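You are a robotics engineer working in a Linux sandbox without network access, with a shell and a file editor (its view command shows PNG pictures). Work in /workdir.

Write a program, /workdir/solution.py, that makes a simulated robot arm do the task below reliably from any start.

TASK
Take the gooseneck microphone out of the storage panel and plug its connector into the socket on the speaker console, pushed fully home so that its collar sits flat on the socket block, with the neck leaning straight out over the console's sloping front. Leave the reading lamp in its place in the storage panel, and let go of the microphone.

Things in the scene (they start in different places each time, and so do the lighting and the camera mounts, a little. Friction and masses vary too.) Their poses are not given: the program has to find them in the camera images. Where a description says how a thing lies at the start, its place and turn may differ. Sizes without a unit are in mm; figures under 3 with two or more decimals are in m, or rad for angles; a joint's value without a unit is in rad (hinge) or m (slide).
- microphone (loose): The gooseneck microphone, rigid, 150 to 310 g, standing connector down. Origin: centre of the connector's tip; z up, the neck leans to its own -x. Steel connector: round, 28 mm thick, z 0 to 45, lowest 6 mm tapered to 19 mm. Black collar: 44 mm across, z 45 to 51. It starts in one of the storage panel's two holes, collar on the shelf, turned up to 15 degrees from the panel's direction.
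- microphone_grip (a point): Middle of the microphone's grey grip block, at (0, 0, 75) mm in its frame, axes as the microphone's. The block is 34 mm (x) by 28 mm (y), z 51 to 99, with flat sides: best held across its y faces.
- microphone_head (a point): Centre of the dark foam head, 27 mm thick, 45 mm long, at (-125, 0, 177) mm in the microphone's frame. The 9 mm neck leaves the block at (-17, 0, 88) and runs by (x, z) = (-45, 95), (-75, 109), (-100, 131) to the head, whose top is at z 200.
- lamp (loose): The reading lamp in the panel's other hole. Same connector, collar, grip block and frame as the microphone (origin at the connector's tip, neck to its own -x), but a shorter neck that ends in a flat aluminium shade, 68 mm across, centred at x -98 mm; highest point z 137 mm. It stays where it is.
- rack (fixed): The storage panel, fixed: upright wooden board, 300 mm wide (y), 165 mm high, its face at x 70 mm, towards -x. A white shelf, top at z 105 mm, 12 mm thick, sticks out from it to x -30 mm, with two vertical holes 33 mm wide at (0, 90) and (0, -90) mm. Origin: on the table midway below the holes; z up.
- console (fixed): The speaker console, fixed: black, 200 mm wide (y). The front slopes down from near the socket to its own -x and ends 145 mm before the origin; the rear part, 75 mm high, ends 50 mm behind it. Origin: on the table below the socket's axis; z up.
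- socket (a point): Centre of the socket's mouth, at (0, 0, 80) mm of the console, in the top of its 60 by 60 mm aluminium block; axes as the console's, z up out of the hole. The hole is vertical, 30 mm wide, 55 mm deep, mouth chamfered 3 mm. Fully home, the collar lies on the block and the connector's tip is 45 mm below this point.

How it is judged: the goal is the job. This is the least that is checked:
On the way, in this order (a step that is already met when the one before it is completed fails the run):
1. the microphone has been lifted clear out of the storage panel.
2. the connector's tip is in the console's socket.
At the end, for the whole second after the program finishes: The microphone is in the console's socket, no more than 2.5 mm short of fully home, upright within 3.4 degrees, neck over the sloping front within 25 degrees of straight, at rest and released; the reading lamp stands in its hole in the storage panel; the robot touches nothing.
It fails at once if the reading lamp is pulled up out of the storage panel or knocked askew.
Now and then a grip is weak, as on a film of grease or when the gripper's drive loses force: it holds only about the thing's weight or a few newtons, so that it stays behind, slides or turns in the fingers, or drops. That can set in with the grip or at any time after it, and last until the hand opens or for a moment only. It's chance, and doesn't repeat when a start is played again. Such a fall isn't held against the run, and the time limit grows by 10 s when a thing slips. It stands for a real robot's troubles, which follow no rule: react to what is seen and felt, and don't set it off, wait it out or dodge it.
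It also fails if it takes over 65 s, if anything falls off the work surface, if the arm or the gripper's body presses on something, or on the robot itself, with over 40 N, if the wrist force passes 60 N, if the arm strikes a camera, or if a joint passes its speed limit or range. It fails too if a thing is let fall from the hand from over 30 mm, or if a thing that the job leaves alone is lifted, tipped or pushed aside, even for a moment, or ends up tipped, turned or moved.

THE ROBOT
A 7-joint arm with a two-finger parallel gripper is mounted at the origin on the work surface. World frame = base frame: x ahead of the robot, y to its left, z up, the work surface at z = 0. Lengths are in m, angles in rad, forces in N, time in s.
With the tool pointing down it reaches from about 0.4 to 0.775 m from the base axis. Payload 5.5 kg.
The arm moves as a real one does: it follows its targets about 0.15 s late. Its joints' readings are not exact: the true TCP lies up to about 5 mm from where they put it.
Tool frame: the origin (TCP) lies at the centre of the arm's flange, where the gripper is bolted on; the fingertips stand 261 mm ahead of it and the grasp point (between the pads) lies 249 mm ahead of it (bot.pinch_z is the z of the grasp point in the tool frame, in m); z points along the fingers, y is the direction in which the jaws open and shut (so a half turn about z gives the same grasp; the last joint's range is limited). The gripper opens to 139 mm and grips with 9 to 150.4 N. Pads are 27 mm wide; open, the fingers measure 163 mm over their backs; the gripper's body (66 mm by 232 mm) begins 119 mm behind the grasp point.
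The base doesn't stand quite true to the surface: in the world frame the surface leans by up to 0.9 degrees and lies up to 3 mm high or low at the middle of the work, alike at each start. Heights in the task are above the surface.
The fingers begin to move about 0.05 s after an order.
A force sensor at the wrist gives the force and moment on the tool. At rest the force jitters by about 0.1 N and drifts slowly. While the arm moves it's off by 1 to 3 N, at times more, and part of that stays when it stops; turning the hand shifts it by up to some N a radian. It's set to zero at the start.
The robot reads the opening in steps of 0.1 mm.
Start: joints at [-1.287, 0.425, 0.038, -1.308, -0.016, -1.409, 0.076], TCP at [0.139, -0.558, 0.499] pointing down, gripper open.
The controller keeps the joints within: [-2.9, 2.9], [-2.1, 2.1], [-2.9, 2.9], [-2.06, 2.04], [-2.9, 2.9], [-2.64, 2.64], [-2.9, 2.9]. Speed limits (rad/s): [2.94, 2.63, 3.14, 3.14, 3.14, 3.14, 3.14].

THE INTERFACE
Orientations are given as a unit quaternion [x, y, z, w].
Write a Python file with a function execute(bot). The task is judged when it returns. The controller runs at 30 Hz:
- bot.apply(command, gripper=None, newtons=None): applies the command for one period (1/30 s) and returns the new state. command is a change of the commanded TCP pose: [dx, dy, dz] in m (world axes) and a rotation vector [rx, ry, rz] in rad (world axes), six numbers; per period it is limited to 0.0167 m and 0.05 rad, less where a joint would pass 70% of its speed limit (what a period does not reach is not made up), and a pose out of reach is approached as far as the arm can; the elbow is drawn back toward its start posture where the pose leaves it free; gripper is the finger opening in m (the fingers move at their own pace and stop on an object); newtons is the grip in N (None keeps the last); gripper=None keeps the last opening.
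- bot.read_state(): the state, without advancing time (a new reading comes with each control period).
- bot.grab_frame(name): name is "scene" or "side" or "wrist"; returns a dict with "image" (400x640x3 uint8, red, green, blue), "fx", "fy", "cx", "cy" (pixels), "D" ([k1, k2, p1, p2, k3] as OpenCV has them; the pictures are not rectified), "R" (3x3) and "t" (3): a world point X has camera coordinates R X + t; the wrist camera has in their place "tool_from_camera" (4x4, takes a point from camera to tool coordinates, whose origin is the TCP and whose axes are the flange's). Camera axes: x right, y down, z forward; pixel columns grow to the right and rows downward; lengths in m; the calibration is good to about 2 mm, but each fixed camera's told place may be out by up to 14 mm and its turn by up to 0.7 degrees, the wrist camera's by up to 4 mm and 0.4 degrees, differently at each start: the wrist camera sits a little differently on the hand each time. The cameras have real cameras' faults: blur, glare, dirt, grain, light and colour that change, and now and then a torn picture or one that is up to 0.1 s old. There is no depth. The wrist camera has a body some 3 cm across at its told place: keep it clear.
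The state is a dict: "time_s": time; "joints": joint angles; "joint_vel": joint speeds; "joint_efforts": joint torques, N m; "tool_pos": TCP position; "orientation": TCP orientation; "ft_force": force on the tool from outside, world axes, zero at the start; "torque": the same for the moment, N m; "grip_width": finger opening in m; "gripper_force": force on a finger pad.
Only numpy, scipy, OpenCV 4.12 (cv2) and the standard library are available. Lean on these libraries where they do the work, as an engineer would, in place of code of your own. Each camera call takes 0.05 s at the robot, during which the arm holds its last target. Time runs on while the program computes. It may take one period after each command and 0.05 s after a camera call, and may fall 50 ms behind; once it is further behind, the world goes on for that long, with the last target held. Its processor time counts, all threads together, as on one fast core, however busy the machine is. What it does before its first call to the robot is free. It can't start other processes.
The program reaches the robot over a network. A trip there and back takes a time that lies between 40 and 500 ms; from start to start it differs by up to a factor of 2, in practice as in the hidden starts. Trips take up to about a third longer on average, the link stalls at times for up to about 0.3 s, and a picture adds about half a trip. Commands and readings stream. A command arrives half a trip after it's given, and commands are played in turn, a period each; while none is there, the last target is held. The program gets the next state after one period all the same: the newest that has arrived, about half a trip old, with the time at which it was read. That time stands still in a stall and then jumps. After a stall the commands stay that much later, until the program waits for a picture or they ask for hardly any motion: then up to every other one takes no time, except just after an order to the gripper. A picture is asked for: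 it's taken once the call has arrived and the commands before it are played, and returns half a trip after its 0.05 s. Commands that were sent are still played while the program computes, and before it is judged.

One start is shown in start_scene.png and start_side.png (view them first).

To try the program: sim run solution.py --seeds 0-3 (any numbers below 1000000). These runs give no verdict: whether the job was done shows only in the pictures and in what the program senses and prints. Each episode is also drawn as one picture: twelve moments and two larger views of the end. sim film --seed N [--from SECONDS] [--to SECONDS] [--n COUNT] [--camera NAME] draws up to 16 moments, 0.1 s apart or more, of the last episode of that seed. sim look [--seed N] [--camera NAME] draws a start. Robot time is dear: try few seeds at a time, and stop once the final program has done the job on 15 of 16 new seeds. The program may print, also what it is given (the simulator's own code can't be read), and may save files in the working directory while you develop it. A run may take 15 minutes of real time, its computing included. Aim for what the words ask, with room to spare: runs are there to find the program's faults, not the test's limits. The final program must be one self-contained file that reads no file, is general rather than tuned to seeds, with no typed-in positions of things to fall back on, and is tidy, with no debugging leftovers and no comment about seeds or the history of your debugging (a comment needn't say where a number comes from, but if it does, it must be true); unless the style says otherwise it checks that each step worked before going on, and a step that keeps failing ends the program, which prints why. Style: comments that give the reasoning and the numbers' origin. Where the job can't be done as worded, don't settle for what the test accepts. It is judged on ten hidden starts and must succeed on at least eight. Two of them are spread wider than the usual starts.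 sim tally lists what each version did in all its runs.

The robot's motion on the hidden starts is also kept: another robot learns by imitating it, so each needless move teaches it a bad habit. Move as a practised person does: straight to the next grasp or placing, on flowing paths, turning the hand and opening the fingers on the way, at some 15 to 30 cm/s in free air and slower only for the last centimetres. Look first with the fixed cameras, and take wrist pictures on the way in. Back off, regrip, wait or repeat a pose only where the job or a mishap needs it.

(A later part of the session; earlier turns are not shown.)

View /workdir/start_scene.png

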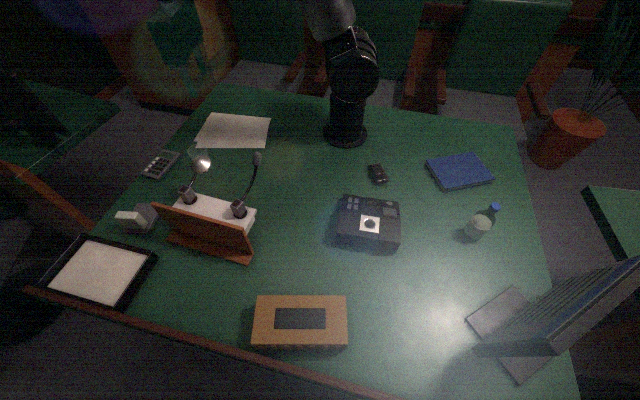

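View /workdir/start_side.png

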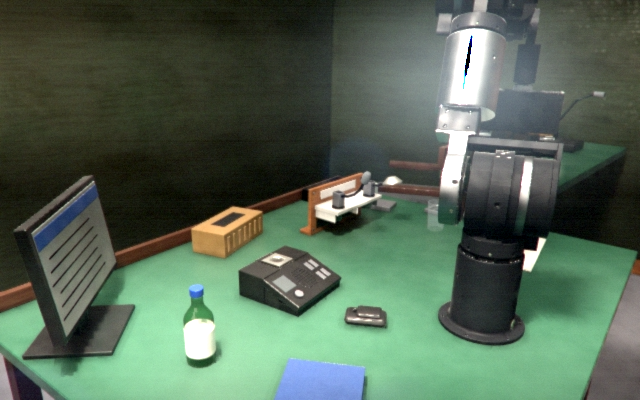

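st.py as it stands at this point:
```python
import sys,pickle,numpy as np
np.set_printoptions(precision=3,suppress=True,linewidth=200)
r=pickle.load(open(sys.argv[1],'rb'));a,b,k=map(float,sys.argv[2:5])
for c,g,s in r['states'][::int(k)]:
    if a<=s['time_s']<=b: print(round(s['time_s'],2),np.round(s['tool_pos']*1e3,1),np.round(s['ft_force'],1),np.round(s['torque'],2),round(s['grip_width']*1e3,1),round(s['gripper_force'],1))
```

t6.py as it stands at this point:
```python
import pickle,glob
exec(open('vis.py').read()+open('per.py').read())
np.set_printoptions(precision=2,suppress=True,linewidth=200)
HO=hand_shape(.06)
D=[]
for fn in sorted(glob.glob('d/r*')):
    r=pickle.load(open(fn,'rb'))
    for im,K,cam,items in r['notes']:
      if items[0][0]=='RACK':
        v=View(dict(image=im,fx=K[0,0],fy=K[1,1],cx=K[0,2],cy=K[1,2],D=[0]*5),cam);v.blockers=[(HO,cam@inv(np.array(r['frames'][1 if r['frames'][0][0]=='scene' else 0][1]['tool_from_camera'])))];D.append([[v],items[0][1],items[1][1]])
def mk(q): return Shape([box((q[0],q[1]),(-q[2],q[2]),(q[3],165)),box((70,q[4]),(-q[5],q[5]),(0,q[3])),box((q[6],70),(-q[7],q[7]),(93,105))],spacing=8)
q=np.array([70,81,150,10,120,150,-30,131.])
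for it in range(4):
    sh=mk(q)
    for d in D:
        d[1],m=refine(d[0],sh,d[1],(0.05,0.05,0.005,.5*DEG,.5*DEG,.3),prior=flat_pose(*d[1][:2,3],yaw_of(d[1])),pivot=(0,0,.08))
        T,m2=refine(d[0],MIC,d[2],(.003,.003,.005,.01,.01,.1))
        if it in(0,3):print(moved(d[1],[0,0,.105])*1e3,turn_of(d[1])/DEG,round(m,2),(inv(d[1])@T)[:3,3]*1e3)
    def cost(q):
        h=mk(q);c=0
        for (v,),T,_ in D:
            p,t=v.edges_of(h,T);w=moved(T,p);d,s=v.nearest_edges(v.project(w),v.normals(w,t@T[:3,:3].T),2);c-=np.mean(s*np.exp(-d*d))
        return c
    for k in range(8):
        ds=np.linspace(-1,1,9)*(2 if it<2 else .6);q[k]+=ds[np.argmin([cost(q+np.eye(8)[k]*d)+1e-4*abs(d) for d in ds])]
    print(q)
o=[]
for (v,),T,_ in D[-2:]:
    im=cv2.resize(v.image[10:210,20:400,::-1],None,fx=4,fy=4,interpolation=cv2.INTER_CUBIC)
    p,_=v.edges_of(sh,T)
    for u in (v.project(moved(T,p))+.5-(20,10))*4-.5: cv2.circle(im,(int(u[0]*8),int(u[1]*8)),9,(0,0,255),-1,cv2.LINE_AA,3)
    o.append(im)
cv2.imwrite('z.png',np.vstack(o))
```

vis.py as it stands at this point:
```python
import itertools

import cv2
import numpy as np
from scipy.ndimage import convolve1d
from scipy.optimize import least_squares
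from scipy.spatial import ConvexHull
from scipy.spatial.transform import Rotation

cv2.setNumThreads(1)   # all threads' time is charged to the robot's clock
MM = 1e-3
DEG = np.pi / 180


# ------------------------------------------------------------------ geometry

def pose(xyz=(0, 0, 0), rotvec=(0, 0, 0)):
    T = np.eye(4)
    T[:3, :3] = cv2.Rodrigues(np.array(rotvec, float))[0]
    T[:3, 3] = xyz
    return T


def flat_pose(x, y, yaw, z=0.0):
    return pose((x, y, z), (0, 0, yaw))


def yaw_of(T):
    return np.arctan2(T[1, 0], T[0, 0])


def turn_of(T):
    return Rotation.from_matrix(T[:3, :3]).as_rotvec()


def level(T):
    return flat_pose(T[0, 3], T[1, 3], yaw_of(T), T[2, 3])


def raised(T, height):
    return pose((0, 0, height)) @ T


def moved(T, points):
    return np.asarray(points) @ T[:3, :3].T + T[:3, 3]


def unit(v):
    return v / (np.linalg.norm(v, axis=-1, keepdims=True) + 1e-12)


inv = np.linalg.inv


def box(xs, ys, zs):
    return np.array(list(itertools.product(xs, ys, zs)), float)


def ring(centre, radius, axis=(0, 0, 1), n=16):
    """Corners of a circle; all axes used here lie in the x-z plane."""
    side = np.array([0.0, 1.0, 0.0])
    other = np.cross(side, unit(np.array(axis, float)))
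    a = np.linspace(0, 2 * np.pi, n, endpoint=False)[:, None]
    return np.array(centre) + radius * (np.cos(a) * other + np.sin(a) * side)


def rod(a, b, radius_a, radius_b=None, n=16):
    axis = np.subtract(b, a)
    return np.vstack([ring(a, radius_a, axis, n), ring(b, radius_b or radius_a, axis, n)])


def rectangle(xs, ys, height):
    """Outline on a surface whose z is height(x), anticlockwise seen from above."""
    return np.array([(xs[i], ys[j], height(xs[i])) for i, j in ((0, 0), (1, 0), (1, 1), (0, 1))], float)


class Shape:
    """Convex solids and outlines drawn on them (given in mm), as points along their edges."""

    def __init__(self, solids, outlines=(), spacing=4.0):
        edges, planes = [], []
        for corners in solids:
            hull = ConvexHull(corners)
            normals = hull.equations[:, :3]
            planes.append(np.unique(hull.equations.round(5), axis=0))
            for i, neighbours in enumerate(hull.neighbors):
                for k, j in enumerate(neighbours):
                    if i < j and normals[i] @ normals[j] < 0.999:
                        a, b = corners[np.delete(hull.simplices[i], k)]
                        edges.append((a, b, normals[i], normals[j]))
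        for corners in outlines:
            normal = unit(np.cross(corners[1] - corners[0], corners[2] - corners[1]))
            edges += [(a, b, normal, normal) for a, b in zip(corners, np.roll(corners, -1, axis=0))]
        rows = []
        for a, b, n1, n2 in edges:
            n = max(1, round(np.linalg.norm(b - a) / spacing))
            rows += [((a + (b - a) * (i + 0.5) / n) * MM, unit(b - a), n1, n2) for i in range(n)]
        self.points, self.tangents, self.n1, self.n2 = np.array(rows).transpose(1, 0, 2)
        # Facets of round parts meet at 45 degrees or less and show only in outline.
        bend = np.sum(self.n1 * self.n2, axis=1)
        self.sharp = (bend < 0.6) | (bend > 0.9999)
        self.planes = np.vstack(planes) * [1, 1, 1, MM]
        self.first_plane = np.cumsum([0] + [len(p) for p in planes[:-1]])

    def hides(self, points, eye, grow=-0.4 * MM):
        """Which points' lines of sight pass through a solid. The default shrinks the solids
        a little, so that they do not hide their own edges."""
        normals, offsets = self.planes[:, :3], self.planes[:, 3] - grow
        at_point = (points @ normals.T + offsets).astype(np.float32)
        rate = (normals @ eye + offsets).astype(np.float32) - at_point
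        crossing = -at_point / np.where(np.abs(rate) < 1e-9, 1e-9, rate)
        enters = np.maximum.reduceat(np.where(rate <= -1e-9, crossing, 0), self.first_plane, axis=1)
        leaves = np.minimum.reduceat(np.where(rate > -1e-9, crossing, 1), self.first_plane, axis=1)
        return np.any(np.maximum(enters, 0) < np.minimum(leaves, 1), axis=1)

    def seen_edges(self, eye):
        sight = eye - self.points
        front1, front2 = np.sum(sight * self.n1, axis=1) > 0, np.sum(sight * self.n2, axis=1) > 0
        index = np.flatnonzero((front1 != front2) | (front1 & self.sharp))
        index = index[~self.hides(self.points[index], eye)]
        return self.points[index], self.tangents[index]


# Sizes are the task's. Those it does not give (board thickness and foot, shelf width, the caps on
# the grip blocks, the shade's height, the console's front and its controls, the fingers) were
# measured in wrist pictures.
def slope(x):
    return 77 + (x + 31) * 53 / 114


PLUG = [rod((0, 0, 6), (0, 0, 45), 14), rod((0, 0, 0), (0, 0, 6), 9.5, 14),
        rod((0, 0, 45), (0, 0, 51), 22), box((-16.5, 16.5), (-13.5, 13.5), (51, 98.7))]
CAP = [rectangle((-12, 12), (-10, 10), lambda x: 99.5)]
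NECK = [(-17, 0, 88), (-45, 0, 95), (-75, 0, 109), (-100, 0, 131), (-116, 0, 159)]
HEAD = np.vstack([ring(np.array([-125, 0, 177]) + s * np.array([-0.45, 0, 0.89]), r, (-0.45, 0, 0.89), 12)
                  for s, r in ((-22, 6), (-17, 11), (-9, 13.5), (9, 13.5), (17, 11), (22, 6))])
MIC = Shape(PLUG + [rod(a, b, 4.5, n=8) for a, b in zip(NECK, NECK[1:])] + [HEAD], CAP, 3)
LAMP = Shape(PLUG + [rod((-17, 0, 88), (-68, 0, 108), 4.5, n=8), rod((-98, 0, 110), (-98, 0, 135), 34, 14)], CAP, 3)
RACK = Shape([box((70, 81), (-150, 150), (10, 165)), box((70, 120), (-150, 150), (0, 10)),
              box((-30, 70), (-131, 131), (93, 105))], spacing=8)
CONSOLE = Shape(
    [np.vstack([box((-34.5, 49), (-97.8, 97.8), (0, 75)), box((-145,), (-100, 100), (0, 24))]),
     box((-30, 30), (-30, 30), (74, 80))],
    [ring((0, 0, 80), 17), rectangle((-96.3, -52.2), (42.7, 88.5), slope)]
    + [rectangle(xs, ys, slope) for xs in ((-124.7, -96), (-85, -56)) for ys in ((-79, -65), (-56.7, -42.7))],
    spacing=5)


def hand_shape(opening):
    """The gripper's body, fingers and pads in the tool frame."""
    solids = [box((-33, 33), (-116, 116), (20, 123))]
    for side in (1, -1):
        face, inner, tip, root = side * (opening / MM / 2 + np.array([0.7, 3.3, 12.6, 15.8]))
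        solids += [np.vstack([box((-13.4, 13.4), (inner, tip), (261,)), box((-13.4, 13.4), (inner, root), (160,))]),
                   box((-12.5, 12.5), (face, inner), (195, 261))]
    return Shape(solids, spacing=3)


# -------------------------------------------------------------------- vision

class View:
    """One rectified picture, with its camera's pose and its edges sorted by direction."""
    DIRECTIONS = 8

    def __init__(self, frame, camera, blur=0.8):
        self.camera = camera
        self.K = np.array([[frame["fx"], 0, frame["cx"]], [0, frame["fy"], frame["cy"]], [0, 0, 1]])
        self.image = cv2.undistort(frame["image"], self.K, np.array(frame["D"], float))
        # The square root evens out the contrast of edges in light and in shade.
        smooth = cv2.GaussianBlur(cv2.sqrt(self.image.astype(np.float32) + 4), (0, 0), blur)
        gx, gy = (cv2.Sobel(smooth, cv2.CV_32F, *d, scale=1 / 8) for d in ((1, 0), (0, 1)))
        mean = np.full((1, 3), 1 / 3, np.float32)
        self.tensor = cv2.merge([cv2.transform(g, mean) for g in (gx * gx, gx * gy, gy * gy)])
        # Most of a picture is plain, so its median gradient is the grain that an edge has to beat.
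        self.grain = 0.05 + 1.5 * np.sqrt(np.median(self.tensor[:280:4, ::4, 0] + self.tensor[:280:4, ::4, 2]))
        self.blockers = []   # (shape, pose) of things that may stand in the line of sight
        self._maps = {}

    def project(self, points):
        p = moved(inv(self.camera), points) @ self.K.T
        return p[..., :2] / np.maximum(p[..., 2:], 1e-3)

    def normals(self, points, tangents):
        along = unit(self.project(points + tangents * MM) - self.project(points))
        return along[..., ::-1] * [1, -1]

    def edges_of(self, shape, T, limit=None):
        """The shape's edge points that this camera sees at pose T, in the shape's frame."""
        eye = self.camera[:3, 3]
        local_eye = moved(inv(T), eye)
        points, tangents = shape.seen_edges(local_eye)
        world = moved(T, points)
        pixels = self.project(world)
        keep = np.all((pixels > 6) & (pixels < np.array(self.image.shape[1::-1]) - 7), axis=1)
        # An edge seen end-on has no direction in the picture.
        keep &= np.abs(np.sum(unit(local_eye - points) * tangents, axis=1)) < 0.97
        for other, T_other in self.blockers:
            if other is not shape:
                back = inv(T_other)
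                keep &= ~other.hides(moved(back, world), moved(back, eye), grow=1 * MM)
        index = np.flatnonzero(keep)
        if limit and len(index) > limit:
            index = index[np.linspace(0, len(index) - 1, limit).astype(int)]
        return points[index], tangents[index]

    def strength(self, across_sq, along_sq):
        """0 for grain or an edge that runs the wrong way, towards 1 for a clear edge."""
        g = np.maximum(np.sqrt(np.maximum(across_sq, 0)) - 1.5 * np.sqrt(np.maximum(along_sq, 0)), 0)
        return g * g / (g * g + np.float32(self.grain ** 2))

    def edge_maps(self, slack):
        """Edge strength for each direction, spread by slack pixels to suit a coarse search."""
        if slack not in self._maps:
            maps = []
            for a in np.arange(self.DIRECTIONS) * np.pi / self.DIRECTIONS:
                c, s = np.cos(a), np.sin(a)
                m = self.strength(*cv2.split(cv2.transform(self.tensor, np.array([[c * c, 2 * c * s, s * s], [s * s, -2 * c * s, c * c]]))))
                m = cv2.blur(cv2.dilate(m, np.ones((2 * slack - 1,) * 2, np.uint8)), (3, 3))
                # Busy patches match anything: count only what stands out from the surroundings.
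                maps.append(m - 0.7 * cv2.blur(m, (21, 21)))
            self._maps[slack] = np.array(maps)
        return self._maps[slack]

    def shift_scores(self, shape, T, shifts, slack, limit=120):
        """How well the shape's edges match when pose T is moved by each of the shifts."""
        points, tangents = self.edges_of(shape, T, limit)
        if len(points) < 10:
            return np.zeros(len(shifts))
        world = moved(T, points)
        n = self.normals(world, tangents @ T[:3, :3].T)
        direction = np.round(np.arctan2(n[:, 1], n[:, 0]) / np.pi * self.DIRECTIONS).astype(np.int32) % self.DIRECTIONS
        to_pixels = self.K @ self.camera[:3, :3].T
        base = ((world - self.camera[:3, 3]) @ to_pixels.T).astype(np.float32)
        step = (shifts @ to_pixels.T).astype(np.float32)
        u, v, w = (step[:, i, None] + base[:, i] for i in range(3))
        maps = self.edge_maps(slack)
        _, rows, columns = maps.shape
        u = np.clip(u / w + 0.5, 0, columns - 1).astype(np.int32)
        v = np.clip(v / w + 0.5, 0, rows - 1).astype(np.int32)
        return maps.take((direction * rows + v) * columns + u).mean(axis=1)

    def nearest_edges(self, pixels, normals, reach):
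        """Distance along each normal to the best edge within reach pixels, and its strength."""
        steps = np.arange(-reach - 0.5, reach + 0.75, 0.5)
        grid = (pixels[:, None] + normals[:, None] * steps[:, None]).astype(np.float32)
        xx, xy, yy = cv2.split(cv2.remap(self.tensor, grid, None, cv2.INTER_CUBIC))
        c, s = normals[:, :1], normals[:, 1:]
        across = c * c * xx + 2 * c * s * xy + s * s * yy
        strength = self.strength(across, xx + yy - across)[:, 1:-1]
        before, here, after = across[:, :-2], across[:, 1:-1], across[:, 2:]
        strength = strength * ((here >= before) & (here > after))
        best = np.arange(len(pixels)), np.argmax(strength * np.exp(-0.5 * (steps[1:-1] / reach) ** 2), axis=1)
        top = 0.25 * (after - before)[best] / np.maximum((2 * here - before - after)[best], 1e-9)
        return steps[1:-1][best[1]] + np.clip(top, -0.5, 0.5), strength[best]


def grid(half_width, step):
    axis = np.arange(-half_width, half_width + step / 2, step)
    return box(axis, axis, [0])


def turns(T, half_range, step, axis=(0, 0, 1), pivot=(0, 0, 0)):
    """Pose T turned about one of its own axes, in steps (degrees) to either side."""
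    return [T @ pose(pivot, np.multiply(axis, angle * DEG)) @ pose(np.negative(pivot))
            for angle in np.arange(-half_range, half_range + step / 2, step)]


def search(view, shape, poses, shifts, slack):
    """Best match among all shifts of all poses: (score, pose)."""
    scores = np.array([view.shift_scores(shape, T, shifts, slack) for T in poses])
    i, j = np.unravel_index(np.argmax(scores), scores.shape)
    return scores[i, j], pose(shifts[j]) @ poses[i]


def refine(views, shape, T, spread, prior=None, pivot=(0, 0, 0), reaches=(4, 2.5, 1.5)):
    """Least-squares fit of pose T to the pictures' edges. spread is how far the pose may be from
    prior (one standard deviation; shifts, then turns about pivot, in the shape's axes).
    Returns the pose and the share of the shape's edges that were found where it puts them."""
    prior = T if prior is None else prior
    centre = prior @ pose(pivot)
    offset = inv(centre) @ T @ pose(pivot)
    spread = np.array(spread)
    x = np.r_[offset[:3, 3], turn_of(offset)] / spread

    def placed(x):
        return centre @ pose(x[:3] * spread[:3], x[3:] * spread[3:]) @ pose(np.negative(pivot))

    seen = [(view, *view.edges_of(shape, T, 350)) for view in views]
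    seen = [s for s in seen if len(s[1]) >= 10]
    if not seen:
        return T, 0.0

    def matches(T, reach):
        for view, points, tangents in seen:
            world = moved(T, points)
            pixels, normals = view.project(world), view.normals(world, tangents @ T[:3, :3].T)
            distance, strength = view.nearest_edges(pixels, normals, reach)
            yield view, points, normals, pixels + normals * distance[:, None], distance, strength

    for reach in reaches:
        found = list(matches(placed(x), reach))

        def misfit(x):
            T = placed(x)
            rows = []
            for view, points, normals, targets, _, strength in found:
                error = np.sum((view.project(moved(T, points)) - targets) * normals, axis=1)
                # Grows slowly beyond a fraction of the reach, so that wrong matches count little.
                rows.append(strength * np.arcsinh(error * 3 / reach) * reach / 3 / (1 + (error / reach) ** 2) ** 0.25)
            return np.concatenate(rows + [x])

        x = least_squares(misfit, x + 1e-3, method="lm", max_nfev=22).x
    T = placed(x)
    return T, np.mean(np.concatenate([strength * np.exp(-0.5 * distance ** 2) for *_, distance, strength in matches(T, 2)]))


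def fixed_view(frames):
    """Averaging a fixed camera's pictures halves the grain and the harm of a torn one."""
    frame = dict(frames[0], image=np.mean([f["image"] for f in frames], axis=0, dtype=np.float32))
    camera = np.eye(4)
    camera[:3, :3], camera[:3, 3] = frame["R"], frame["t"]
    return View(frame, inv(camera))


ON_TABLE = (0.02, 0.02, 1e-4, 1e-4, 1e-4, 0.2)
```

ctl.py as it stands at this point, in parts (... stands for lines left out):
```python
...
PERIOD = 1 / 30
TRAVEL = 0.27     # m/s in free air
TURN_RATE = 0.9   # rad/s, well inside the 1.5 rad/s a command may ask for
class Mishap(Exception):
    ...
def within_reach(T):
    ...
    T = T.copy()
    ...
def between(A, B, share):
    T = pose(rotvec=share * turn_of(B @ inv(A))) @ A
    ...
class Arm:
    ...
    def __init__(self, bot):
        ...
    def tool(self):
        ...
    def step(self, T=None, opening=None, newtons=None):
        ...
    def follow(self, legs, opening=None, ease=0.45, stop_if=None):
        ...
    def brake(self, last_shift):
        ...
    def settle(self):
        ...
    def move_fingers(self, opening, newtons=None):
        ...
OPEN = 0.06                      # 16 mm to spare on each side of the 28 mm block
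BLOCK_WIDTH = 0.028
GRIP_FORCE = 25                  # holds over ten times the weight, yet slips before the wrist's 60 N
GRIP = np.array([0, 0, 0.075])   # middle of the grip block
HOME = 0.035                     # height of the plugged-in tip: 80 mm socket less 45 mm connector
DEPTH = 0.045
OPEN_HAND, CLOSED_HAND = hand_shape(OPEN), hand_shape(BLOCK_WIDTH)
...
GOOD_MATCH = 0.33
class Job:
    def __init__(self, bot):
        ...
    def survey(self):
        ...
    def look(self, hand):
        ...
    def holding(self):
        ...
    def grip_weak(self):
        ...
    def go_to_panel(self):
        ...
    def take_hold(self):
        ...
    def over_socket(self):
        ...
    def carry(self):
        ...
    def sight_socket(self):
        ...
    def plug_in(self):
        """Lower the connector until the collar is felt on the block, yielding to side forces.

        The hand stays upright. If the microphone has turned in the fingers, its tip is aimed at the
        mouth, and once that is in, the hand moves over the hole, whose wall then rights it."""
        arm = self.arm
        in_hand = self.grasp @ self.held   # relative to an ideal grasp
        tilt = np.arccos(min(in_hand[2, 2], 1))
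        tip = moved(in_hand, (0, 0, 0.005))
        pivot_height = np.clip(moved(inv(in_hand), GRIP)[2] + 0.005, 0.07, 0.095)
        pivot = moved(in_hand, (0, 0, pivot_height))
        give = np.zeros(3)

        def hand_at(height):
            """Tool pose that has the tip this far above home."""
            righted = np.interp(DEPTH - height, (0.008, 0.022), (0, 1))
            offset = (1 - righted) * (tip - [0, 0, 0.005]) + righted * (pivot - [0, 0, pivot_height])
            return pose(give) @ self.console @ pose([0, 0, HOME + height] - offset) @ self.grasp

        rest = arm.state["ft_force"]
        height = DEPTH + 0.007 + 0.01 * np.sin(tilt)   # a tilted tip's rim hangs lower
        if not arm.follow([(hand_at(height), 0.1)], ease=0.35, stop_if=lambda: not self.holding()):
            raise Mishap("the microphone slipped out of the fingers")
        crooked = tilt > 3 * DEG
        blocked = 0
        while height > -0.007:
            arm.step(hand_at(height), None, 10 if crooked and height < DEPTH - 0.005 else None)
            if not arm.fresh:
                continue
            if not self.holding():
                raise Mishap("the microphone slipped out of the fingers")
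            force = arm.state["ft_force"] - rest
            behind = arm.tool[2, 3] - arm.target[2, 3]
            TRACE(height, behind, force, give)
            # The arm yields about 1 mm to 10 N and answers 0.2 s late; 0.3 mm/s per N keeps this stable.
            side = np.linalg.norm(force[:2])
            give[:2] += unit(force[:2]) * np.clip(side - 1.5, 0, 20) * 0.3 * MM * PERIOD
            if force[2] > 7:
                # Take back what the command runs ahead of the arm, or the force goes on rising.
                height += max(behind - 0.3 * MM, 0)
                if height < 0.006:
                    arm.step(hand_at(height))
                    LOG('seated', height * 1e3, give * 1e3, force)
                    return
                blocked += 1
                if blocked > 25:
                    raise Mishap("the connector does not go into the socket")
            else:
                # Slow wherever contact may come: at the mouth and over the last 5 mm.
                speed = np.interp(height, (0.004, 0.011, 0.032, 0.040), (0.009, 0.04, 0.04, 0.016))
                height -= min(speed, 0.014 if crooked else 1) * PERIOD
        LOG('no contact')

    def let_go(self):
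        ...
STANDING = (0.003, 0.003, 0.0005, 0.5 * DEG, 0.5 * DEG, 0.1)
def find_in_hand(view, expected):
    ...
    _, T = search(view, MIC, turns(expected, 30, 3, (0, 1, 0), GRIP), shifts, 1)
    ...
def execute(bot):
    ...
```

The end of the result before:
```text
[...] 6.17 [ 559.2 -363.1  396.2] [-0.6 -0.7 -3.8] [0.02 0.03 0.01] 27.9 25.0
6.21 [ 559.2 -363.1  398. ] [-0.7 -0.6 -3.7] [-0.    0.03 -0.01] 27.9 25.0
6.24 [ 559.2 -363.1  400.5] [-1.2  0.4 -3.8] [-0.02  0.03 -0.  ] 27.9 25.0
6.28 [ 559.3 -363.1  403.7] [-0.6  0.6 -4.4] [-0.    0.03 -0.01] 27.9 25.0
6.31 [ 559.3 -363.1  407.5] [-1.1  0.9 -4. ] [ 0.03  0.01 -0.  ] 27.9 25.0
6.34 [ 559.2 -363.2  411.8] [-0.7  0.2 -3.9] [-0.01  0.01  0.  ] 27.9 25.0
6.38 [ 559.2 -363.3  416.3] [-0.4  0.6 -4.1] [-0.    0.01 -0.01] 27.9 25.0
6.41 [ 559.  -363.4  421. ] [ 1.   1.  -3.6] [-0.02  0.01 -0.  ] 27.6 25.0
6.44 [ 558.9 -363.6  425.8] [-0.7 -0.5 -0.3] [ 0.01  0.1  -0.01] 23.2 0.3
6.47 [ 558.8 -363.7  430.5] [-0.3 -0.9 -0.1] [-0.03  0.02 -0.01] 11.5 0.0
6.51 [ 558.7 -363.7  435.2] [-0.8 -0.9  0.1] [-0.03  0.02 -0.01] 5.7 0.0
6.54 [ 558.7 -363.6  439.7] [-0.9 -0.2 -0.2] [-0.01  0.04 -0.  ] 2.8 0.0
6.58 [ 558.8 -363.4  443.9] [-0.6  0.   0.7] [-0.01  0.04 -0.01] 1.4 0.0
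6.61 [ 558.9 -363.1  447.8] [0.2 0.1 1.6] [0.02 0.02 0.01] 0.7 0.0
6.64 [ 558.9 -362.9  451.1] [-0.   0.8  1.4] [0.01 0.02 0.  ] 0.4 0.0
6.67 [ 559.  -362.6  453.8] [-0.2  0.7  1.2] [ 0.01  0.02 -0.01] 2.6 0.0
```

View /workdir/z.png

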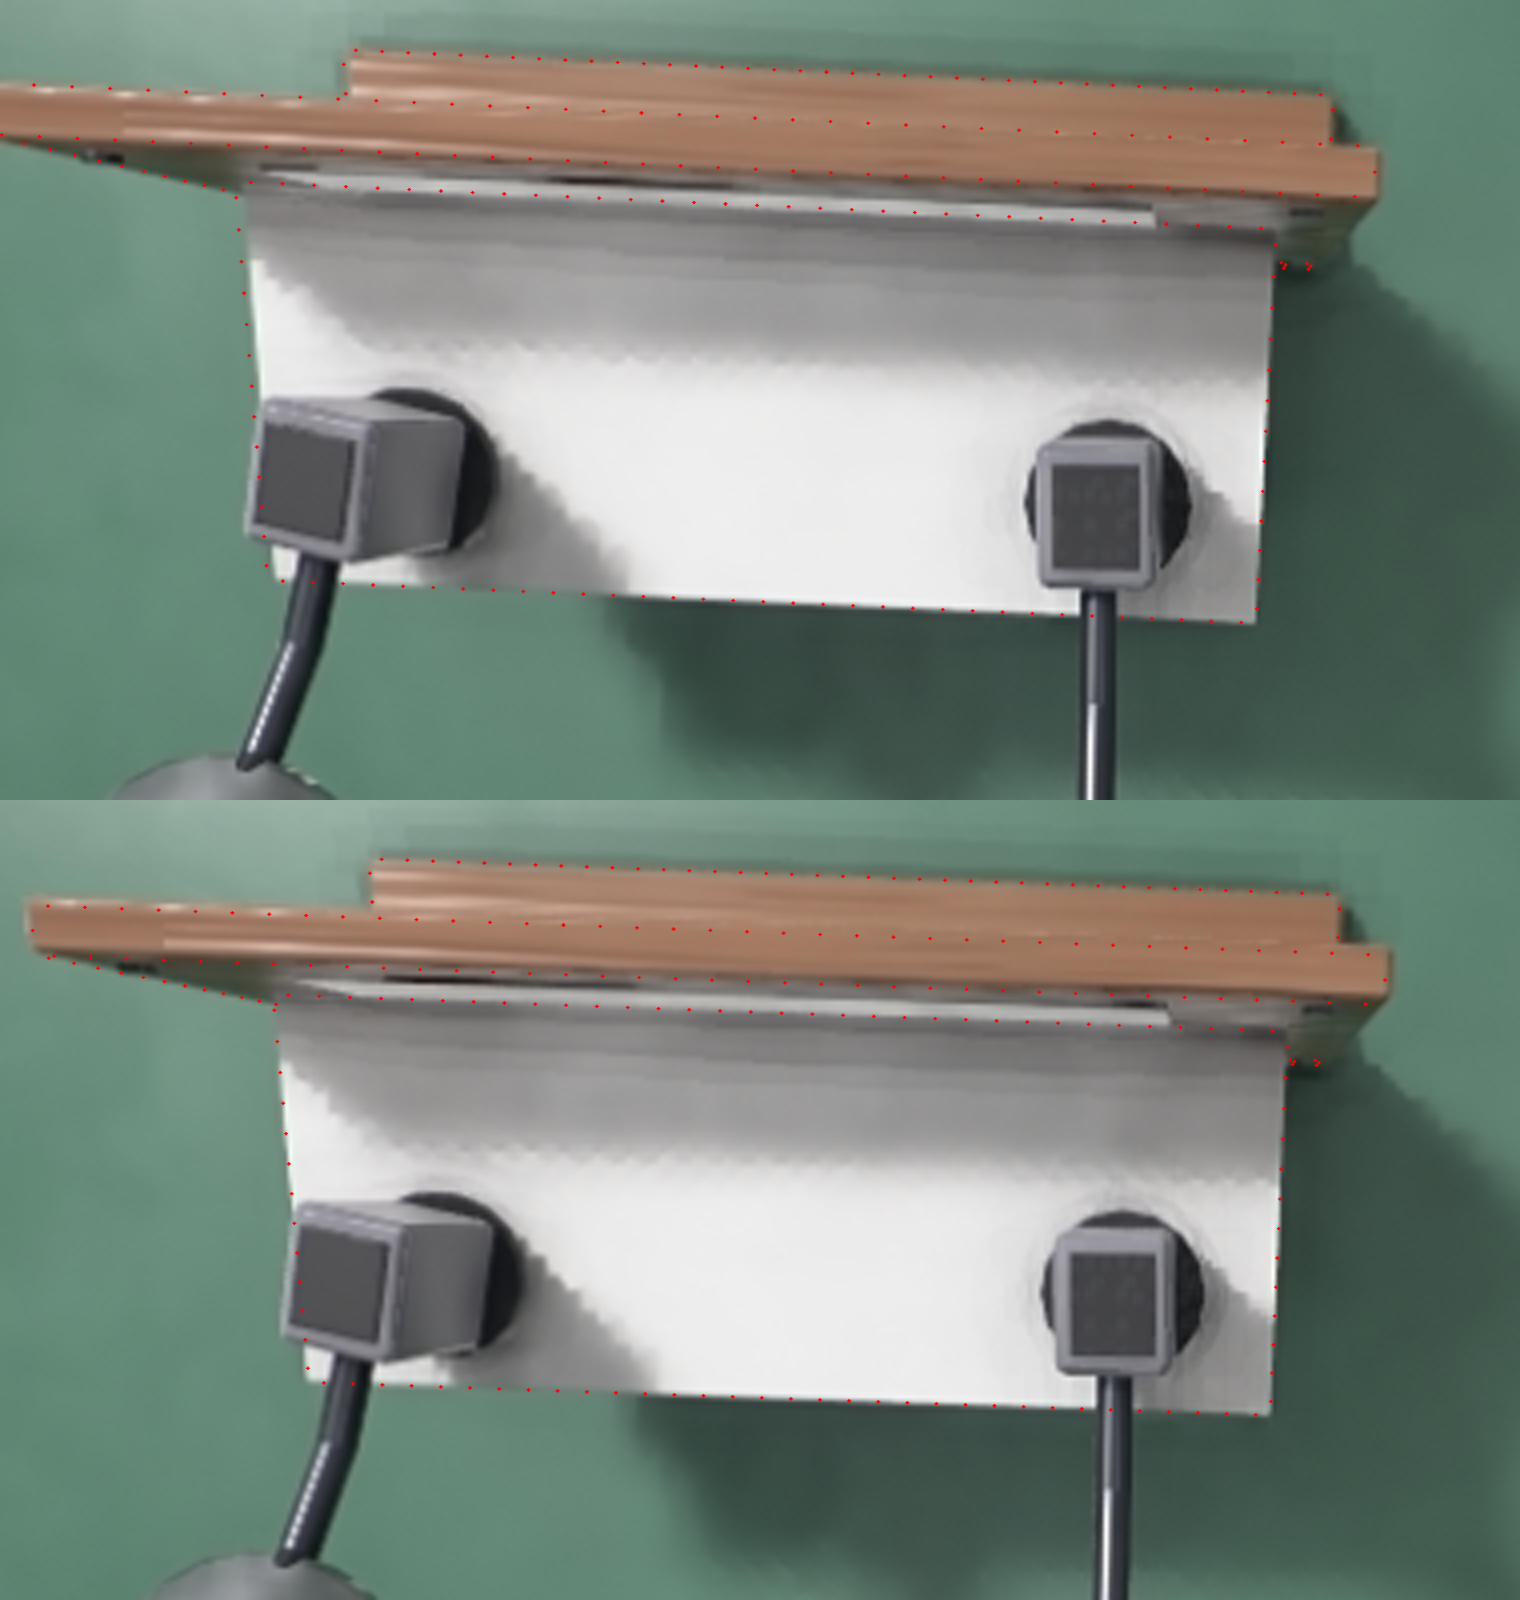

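```bash
cd /workdir; python3 - <<'E'
s=open('t6.py').read()
s=s.replace("D.append([[v]","v.blockers+=[(MIC,items[1][1]),(LAMP,items[2][1])];D.append([[v]").replace("-30,131.]","-30,130.]").replace("for k in range(8):","for k in (0,1,2,3,4,5):")
open('t6.py','w').write(s)
E
OMP_NUM_THREADS=1 python3 t6.py
```

```text
[527.12 278.66 105.57] [ -0.2    0.01 -11.08] 0.75 [ 0.11 89.78 54.18]
[ 602.09 -252.22  108.86] [-0.04  0.33  2.17] 0.74 [  0.02 -90.09  57.6 ]
[566.27 148.05 103.78] [-0.31 -0.05 -9.24] 0.73 [ -0.12 -89.96  58.11]
[ 504.39 -267.52  108.69] [-0.21  0.17 -4.91] 0.68 [-0.1  90.34 55.87]
[483.57 213.26 100.54] [-0.4   0.17 -6.93] 0.82 [ 0.21 90.31 54.26]
[ 543.29 -274.66  111.82] [-0.47  0.75 10.23] 0.71 [ -0.52 -89.54  54.55]
[ 542.12 -274.86  108.47] [-0.    0.02 10.25] 0.71 [  1.27 -89.49  57.79]
[ 70.5  81.  149.5  10.  120.  150.  -30.  130. ]
[ 70.5  81.  149.5  10.  120.  150.  -30.  130. ]
[ 70.65  81.   149.5   10.   120.   149.85 -30.   130.  ]
[527.02 278.69 105.47] [ -0.23  -0.06 -11.14] 0.75 [ 0.06 89.78 54.31]
[ 601.92 -252.22  108.75] [-0.04  0.26  2.22] 0.76 [  0.05 -90.1   57.71]
[566.43 148.12 104.48] [-0.34  0.1  -9.3 ] 0.77 [ -0.06 -90.02  57.35]
[ 504.4  -267.48  108.81] [-0.23  0.18 -4.93] 0.69 [-0.13 90.32 55.8 ]
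[483.48 213.31 100.33] [-0.52  0.11 -6.95] 0.81 [ 0.2  90.37 54.64]
[ 543.06 -274.72  111.25] [-0.34  0.62 10.28] 0.77 [ -0.48 -89.63  55.32]
[ 542.08 -275.05  107.08] [ 0.1  -0.15 10.22] 0.72 [  1.26 -89.38  59.31]
[ 70.65  81.   149.5   10.   120.   149.85 -30.   130.  ]
```

```bash
cd /workdir; python3 - <<'E'
s=open('vis.py').read()
s=s.replace("box((70, 81), (-150, 150), (10, 165))","box((70.5, 81), (-149.5, 149.5), (10, 165))").replace("(-131, 131)","(-130, 130)")
open('vis.py','w').write(s)
s=open('ctl.py').read()
s=s.replace("height > -0.007","height > -0.010").replace("height < 0.006","height < 0.010").replace("(0.004, 0.011, 0.032, 0.040), (0.009,","(0.005, 0.012, 0.032, 0.040), (0.010,")
open('ctl.py','w').write(s)
E
cat vis.py per.py ctl.py dev_tail.py > dev.py; time sim run dev.py --seeds 6-17 | grep -v drawn | tee log1.txt
```

```text
seed 6: ran (17.12 s, 1.07 s of it while the program computed)
  peaks (forces smoothed over 0.04 s; joint_speed as a share of its limit): {'wrist_N': 17.44, 'joint_speed': 0.19}
  printed:
    0 scene 0.57 0.67
    4.9 rack 0.77 0.75 0.12 [-5.75 -0.05 -0.69] [  0.38 -89.92  59.94] [ -0.22  -0.07 -14.15]
    7.2667 held 0.59 [-0.25 -0.53 -0.41] [-0.01  0.68 -0.07] [-2.31 -0.46  5.39]
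    10.625   inhand 0.69 0.66 [ 0.55 -0.07  2.31] [-0.01 -0.53 -0.07]
    10.625 socket 0.69 0.73 [-0.46 -0.07  0.23] [-0.05  0.47 -0.07] [-8.43  5.58  3.02] [-0.27  0.57 -4.71]
    14.35 seated -0.15 [ 0.11 -0.01  0.  ] [2.31 1.12 7.81]
    15.5833 final 0.71 [-0.44 -0.16  0.06] [-0.4   0.29 -0.32]
    weak 1 [14.45] [14.45]
    d/r1799215310514910073.pkl
seed 7: ran (16.71 s, 0.95 s of it while the program computed)
  peaks (forces smoothed over 0.04 s; joint_speed as a share of its limit): {'wrist_N': 52.1, 'joint_speed': 0.16}
  printed:
    0 scene 0.74 0.82
    4.1167 rack 0.84 0.72 0.11 [ 6.48 -4.75  4.92] [-0.16 89.83 59.88] [-0.22  0.01 -7.2 ]
    6.4 held 0.68 [ 0.08 -0.35 -0.55] [ 0.03  0.83 -0.07] [-1.54  0.32  3.21]
    9.0833   inhand 0.75 0.75 [ 0.42 -0.3   0.3 ] [-0.08 -0.14 -0.06]
    9.0833 socket 0.75 0.77 [ 0.38 -0.29  0.1 ] [-0.08 -0.17 -0.07] [ 5.59 -8.09  2.32] [-0.48  0.3   9.43]
    13.4083 seated -0.32 [-0.02  0.01  0.  ] [-3.15  1.89 23.37]
    15.1667 final 0.7 [-0.14 -0.45 -1.02] [-0.66  0.05  0.1 ]
    weak 0 [] []
    d/r1799215309575306343.pkl
seed 8: ran (18.77 s, 0.87 s of it while the program computed)
  peaks (forces smoothed over 0.04 s; joint_speed as a share of its limit): {'wrist_N': 40.18, 'joint_speed': 0.17}
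  printed:
    0 scene 0.77 0.73
    5.3583 rack 0.8 0.78 0.17 [-19.86   5.06  -0.32] [ 0.41 90.02 59.92] [-0.18 -0.11 -9.07]
    7.8583 held 0.7 [-1.19 -0.46 -0.3 ] [-0.04  0.89 -0.07] [-0.97 -0.64  5.27]
    11.9417   inhand 0.7 0.73 [ 0.12 -0.35  2.79] [-0.04  0.56 -0.06]
    11.9417 socket 0.7 0.72 [-0.15 -0.15  0.74] [-0.02  0.27 -0.07] [-12.12   9.13   5.13] [-0.43  0.23 -3.56]
    15.8833 seated -1.02 [-0.54  0.13  0.  ] [-2.79  3.73 22.76]
    17.25 final 0.75 [-1.18  0.05 -2.07] [-0.38  0.48 -0.18]
    weak 1 [16.05] [16.05]
    d/r1799215311554193739.pkl
seed 9: ran (16.26 s, 1.09 s of it while the program computed)
  peaks (forces smoothed over 0.04 s; joint_speed as a share of its limit): {'wrist_N': 17.63, 'joint_speed': 0.17}
  printed:
    0 scene 0.69 0.71
    3.8833 rack 0.73 0.71 0.13 [ 5.95 -1.59  2.99] [ -0.11 -90.14  59.84] [ -0.29   0.06 -14.02]
    6.1417 held 0.56 [-0.2  -0.4  -0.23] [-0.    0.59 -0.04] [-0.86  0.67  1.07]
    10.0583   inhand 0.54 0.53 [ 1.89  0.19 -2.59] [ 0.01 -0.82  0.01]
    10.0583 socket 0.54 0.79 [ 2.05  0.16 -0.82] [ 0.02 -0.55  0.03] [ 4.67 -5.2  -0.36] [ 0.07  0.43 12.6 ]
    13.475 seated 3.67 [-0.01  0.01  0.  ] [-2.16  1.52 18.77]
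    14.7417 final 0.64 [-0.71  0.3  -1.12] [-0.46  0.02 -0.46]
    weak 0 [] []
    d/r1799215309220214210.pkl
seed 10: ran (16.37 s, 0.9 s of it while the program computed)
  peaks (forces smoothed over 0.04 s; joint_speed as a share of its limit): {'wrist_N': 46.77, 'joint_speed': 0.14}
  printed:
    0 scene 0.68 0.75
    3.6917 rack 0.83 0.76 0.05 [ 0.04 -5.53  3.64] [ 0.58 89.79 59.86] [-0.06 -0.09  7.58]
    6.1 held 0.61 [-0.53 -0.38 -0.37] [-0.04  0.7  -0.04] [-0.95 -0.05  2.16]
    9.4667   inhand 0.66 0.67 [-0.58 -0.22  2.24] [-0.02  0.64 -0.04]
    9.4667 socket 0.66 0.77 [-0.21 -0.08  0.5 ] [-0.03 -0.02 -0.04] [ -5.59 -11.56  -1.91] [-0.53  0.62  2.33]
    13.1417 seated 2.08 [-0.05  0.01  0.  ] [-6.39  1.73 32.07]
    14.7083 final 0.77 [-0.45 -0.35 -0.55] [-0.63  0.16 -0.09]
    weak 0 [] []
    d/r1799215334474647226.pkl
seed 11: ran (17.65 s, 0.91 s of it while the program computed)
  peaks (forces smoothed over 0.04 s; joint_speed as a share of its limit): {'wrist_N': 38.77, 'joint_speed': 0.16}
  printed:
    0 scene 0.78 0.75
    4.7583 rack 0.78 0.73 0.09 [ 2.43 10.07 -0.64] [  0.36 -89.92  59.81] [-0.21 -0.03  4.64]
    7.175 held 0.6 [-0.47 -0.56 -0.32] [-0.03  0.66 -0.07] [-1.3  -0.05  3.91]
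    11.0417   inhand 0.7 0.71 [-0.01 -0.18  2.36] [-0.08  0.38 -0.01]
    11.0417 socket 0.7 0.75 [-0.3  -0.01  0.42] [-0.05  0.21 -0.  ] [ 6.2  17.67  2.32] [ 0.42  0.19 -9.94]
    14.8 seated 0.43 [-0.04  0.02  0.  ] [-2.25  3.31 20.5 ]
    16.1083 final 0.78 [-0.6  -0.27  0.02] [-0.39  0.21 -0.33]
    weak 1 [14.9333] [14.9333]
    d/r1799215335055650422.pkl
seed 12: ran (16.27 s, 0.86 s of it while the program computed)
  peaks (forces smoothed over 0.04 s; joint_speed as a share of its limit): {'wrist_N': 29.6, 'joint_speed': 0.15}
  printed:
    0 scene 0.74 0.8
    4.1417 rack 0.81 0.77 0.16 [-7.71  1.96  3.3 ] [ 0.14 89.78 59.94] [ -0.07  -0.12 -11.3 ]
    6.35 held 0.66 [-0.18 -0.27 -0.33] [ 0.03  0.61 -0.08] [-1.05  0.22  3.58]
    9.3   inhand 0.61 0.62 [-0.03 -0.59  1.52] [-0.01  0.4  -0.06]
    9.3 socket 0.61 0.8 [-0.16 -0.5   0.47] [ 0.01  0.25 -0.07] [-10.47   2.06   2.67] [ -0.36  -1.07 -11.12]
    13.3 seated -2.26 [-0.01  0.01  0.  ] [-2.57  1.68 17.46]
    14.7333 final 0.64 [ 0.69  0.07 -2.08] [-0.63 -0.13  0.22]
    weak 0 [] []
    d/r1799215335875660823.pkl
seed 13: ran (15.92 s, 0.84 s of it while the program computed)
  peaks (forces smoothed over 0.04 s; joint_speed as a share of its limit): {'wrist_N': 25.63, 'joint_speed': 0.15}
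  printed:
    0 scene 0.66 0.84
    3.9583 rack 0.75 0.75 0.18 [4.18 0.66 2.78] [ 0.23 90.06 59.87] [ -0.02  -0.02 -12.01]
    6.2167 held 0.63 [ 0.05 -0.51 -0.36] [-0.06  0.42 -0.06] [-0.82  0.21  3.56]
    9.3333   inhand 0.7 0.7 [-0.08 -0.11  0.96] [-0.03  0.17 -0.  ]
    9.3333 socket 0.7 0.76 [-0.18 -0.05  0.34] [-0.03  0.09 -0.  ] [-0.02 -2.21 -0.43] [ -0.76   0.82 -14.47]
    13.1417 seated 0.17 [-0.08  0.03  0.  ] [-3.32  1.58 21.13]
    14.4083 final 0.73 [ 0.03 -0.98 -1.1 ] [-0.89 -0.18 -0.09]
    weak 1 [13.2417] [13.2417]
    d/r1799215336605383111.pkl
seed 14: ran (15.18 s, 0.99 s of it while the program computed)
  peaks (forces smoothed over 0.04 s; joint_speed as a share of its limit): {'wrist_N': 23.13, 'joint_speed': 0.15}
  printed:
    0 scene 0.53 0.73
    3.9 rack 0.78 0.69 0.09 [-1.1  -5.97  4.73] [-0.41 90.05 59.71] [  0.08   0.64 -13.76]
    6.1833 held 0.75 [-0.64 -0.28 -0.35] [ 0.    0.77 -0.11] [-0.66  0.36  1.47]
    8.7667   inhand 0.63 0.63 [ 0.03 -0.33 -0.78] [-0.04 -0.08 -0.04]
    8.7667 socket 0.63 0.79 [ 0.16 -0.41 -0.02] [-0.06 -0.01 -0.04] [-0.67 -9.63  1.34] [-0.45  1.01  6.37]
    12.3917 seated 0.96 [-0.01  0.02  0.  ] [-2.12  2.96 23.43]
    13.6583 final 0.71 [-0.86  0.35 -1.53] [-0.41  0.1  -0.07]
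    weak 1 [12.4917] [12.4917]
    d/r1799215357038021896.pkl
seed 15: ran (16.09 s, 0.78 s of it while the program computed)
  peaks (forces smoothed over 0.04 s; joint_speed as a share of its limit): {'wrist_N': 23.71, 'joint_speed': 0.18}
  printed:
    0 scene 0.73 0.76
    4.5417 rack 0.78 0.77 0.09 [-3.8  -0.4   1.54] [ -0.05 -89.96  59.86] [-0.07 -0.05  1.48]
    6.85 held 0.62 [ 0.02 -0.13 -0.43] [ 0.01  0.79 -0.05] [-1.4  -0.01  4.35]
    9.4917   inhand 0.67 0.66 [ 0.06 -0.35 -0.47] [ 0.11 -0.01 -0.05]
    9.4917 socket 0.67 0.81 [ 0.19 -0.42  0.3 ] [ 0.1   0.02 -0.05] [-0.43 -4.29  4.47] [-0.41  0.82 -4.32]
    13.2583 seated -0.66 [-0.01  0.02  0.  ] [-1.88  2.75 20.02]
    14.5583 final 0.72 [-0.16 -0.16 -1.  ] [-0.43  0.07 -0.84]
    weak 0 [] []
    d/r1799215357306788871.pkl
seed 16: ran (18.19 s, 0.89 s of it while the program computed)
  peaks (forces smoothed over 0.04 s; joint_speed as a share of its limit): {'wrist_N': 15.02, 'joint_speed': 0.19}
  printed:
    0 scene 0.68 0.56
    5.4333 rack 0.73 0.74 0.15 [-16.14 -11.88   0.37] [ 0.32 90.02 59.93] [-0.05 -0.15  0.47]
    7.6833 held 0.64 [-0.79 -0.46 -0.38] [-0.04  0.91 -0.05] [-0.99 -0.57  4.09]
    11.7333   inhand 0.64 0.64 [ 1.44 -0.57  1.63] [-0.06 -0.52 -0.03]
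    11.7333 socket 0.64 0.69 [ 1.2  -0.46  0.57] [-0.05 -0.58 -0.03] [-10.55 -11.49   5.91] [-0.17 -0.32 12.91]
    15.4583 seated -0.98 [-0.  0.  0.] [-0.17  1.62  9.98]
    16.6917 final 0.71 [-1.13 -0.19 -3.52] [-0.6   0.06 -0.08]
    weak 1 [15.5583] [15.5583]
    d/r1799215359475904904.pkl
seed 17: ran (18.16 s, 0.87 s of it while the program computed)
  peaks (forces smoothed over 0.04 s; joint_speed as a share of its limit): {'wrist_N': 30.28, 'joint_speed': 0.17}
  printed:
    0 scene 0.67 0.73
    4.4833 rack 0.7 0.77 0.11 [-8.82 -4.67  0.05] [  0.2  -89.94  59.93] [-0.23 -0.08 -0.36]
    7.0667 weak at grip 8.67 0.03
    7.925 held 0.63 [-0.84 -0.57 -0.41] [-0.06  0.69 -0.04] [-0.2   0.11  0.94]
    11.6083   inhand 0.72 0.72 [ 0.29 -0.04 -0.61] [-0.02 -0.39 -0.01]
    11.6083 socket 0.72 0.76 [ 0.1  -0.07 -0.06] [-0.02 -0.16 -0.01] [-9.62  4.06  2.74] [ 0.05  1.67 -8.6 ]
    15.2833 seated 1.55 [-0.01  0.02  0.  ] [-1.45  3.15 14.91]
    16.65 final 0.75 [-0.59 -0.57  1.61] [-0.41  0.38 -0.41]
    weak 3 [7.3583] [15.45]
    d/r1799215362419713108.pkl
12 run

real	1m26.758s
user	0m0.047s
sys	0m0.013s
```

```bash
cd /workdir; python3 st.py d/r1799215309575306343.pkl 12.9 14 1; cat > t7.py <<'E'
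import pickle,glob,time
exec(open('vis.py').read()+open('per.py').read())
np.set_printoptions(precision=2,suppress=True,linewidth=200)
HO=hand_shape(.06)
MT=Shape([rod(a, b, 4.5, n=8) for a, b in zip(NECK, NECK[1:])] + [HEAD],spacing=3)
LT=Shape([rod((-17, 0, 88), (-68, 0, 108), 4.5, n=8), rod((-98, 0, 110), (-98, 0, 135), 34, 14)],spacing=3)
def fm(view,rack,A,B):
    ways=[]
    for side in (1,-1):
        fits=[search(view,shape,turns(rack@pose((0,.09*s,.06)),21,3),grid(.003,.0015),1) for shape,s in((A,side),(B,-side))]
        ways.append(fits[0][0]+fits[1][0])
    return ways[0]-ways[1]
for fn in sorted(glob.glob('d/r*')):
    r=pickle.load(open(fn,'rb'));im,K,cam,items=r['notes'][0]
    v=View(dict(image=im,fx=K[0,0],fy=K[1,1],cx=K[0,2],cy=K[1,2],D=[0]*5),cam);v.blockers=[(HO,cam@inv(np.array([f for n,f,s in r['frames'] if n=='wrist'][0]['tool_from_camera']))),(RACK,items[0][1])]
    s=fixed_view([f for n,f,s in r['frames'] if n=='scene'][:2]);R,m=find_fixture(s,RACK);s.blockers=[(RACK,R)]
    a=np.array([fm(v,items[0][1],MIC,LAMP),fm(s,R,MIC,LAMP)]);t=time.process_time()
    print(a,np.array([fm(v,items[0][1],MT,LT),fm(s,R,MT,LT)]),time.process_time()-t)
E
OMP_NUM_THREADS=1 python3 t7.py
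```

```text
12.91 [561.9 230.8 366.6] [-0.4  0.6 -1.2] [-0.02  0.01  0.01] 27.9 25.0
12.93 [561.9 230.7 366.4] [-0.7  0.3 -1.4] [-0.02  0.02  0.  ] 27.9 25.0
12.97 [561.9 230.7 366. ] [-0.5  0.5 -1.3] [-0.01 -0.    0.03] 27.9 25.0
13.01 [561.9 230.7 365.7] [-0.3  0.  -1.4] [-0.01  0.02 -0.01] 27.9 25.0
13.03 [561.9 230.7 365.4] [-0.4  0.3 -1.4] [-0.01  0.02  0.01] 27.9 25.0
13.07 [561.9 230.7 365.1] [-0.4 -0.1 -1.3] [-0.01 -0.    0.01] 27.9 25.0
13.11 [561.9 230.7 364.7] [-0.6  0.1 -1.1] [-0.    0.01  0.01] 27.9 25.0
13.14 [561.9 230.7 364.3] [-0.7  0.1 -1.4] [-0.    0.03  0.01] 27.9 25.0
13.18 [561.9 230.7 364. ] [-0.3  0.  -1.5] [-0.01  0.01 -0.01] 27.9 25.0
13.21 [561.9 230.7 363.6] [-0.3 -0.  -1.6] [-0.03  0.01  0.  ] 27.9 25.0
13.24 [561.9 230.7 363.3] [-0.3  0.1 -1.4] [-0.01  0.01  0.  ] 27.9 25.0
13.28 [561.9 230.7 362.9] [-0.2 -0.  -1.6] [-0.    0.01  0.01] 27.9 25.0
13.3 [561.9 230.7 362.6] [-0.   0.  -1.6] [-0.03 -0.01  0.01] 27.9 25.0
13.33 [561.9 230.7 362.3] [-0.3 -0.3 -0.7] [0.03 0.01 0.01] 27.9 25.0
13.38 [562.  230.8 362.2] [-3.3  2.  21.8] [ 0.23  0.94 -0.01] 27.9 25.0
13.41 [561.9 230.8 362.1] [-4.6  1.7 25.2] [ 0.06  1.29 -0.04] 27.9 25.0
13.44 [561.9 230.8 362.2] [-5.5  0.9 23.6] [-0.15  1.53 -0.05] 27.9 25.0
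13.47 [561.9 230.8 362.2] [-6.3  0.6 24. ] [-0.24  1.81 -0.06] 27.9 25.0
13.51 [561.9 230.8 362.1] [-7.5  0.8 29.1] [-0.29  2.04 -0.08] 27.9 25.0
13.53 [561.9 230.9 362. ] [-7.7  0.9 32.7] [-0.19  2.15 -0.06] 27.9 25.1
13.57 [562.  230.9 362. ] [-7.8  1.6 36.7] [-0.04  2.2  -0.04] 28.0 25.0
13.61 [562.  230.9 361.9] [-11.1   1.2  47. ] [-0.09  3.01  0.01] 28.0 25.0
13.64 [562.  230.9 361.8] [-11.5   1.2  47.5] [-0.16  2.95 -0.07] 28.0 25.0
13.68 [562.  230.9 361.8] [-12.3  -0.1  49.8] [-0.26  3.22 -0.09] 28.0 25.1
13.7 [562.  230.9 361.8] [-12.7   0.9  51.7] [-0.03  3.21 -0.03] 28.0 25.0
13.73 [562.  230.9 361.8] [-11.9   0.4  47.4] [-0.12  3.   -0.06] 28.0 25.0
13.78 [561.9 231.  361.4] [-2.2 -0.7 -2.4] [-0.12  0.24  0.  ] 31.3 0.0
13.8 [562.  231.  361.4] [1.2 0.9 1.5] [ 0.08 -0.16 -0.  ] 36.0 0.0
13.84 [561.9 231.  361.3] [0.2 0.6 0.9] [ 0.04 -0.08 -0.  ] 46.1 0.0
13.88 [561.9 230.9 361.3] [-0.6  0.2 -0.4] [-0.01  0.02  0.  ] 53.1 0.0
13.91 [561.8 230.8 361.3] [-0.6  0.  -0.4] [-0.03  0.03 -0.  ] 56.6 0.0
13.94 [561.8 230.7 361.5] [-0.6  0.  -0.3] [-0.01  0.03  0.01] 58.3 0.0
13.97 [561.8 230.7 361.6] [-0.4  0.1 -0.2] [-0.01  0.03 -0.  ] 59.2 0.0
14.0 [561.8 230.7 361.7] [-0.4  0.1 -0.2] [-0.02  0.01  0.  ] 59.5 0.0
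[0.09 0.16] [0.37 0.36] 0.06701354299999984
[-0.15 -0.27] [-0.43 -0.59] 0.060843715000000076
[-0.08 -0.26] [-0.41 -0.55] 0.05958739400000024
[0.21 0.23] [0.39 0.47] 0.08788333800000014
[0.17 0.1 ] [0.44 0.24] 0.080918096
[-0.11 -0.17] [-0.29 -0.36] 0.058943489999999876
[-0.12 -0.25] [-0.5  -0.58] 0.067315915
[0.13 0.24] [0.36 0.54] 0.060258375000000086
[-0.15 -0.19] [-0.35 -0.43] 0.05750526599999972
[0.14 0.24] [0.38 0.52] 0.06120473300000029
[0.07 0.21] [0.25 0.44] 0.05955121100000049
[-0.14 -0.2 ] [-0.31 -0.46] 0.07535744999999938
[0.18 0.29] [0.39 0.71] 0.062307931000000316
[0.18 0.27] [0.51 0.59] 0.06982398900000053
[0.09 0.16] [0.39 0.35] 0.06202811899999894
[-0.08 -0.18] [-0.39 -0.4 ] 0.05923510000000043
[0.13 0.2 ] [0.41 0.51] 0.05697636100000025
[-0.16 -0.16] [-0.37 -0.4 ] 0.05691148200000029
```

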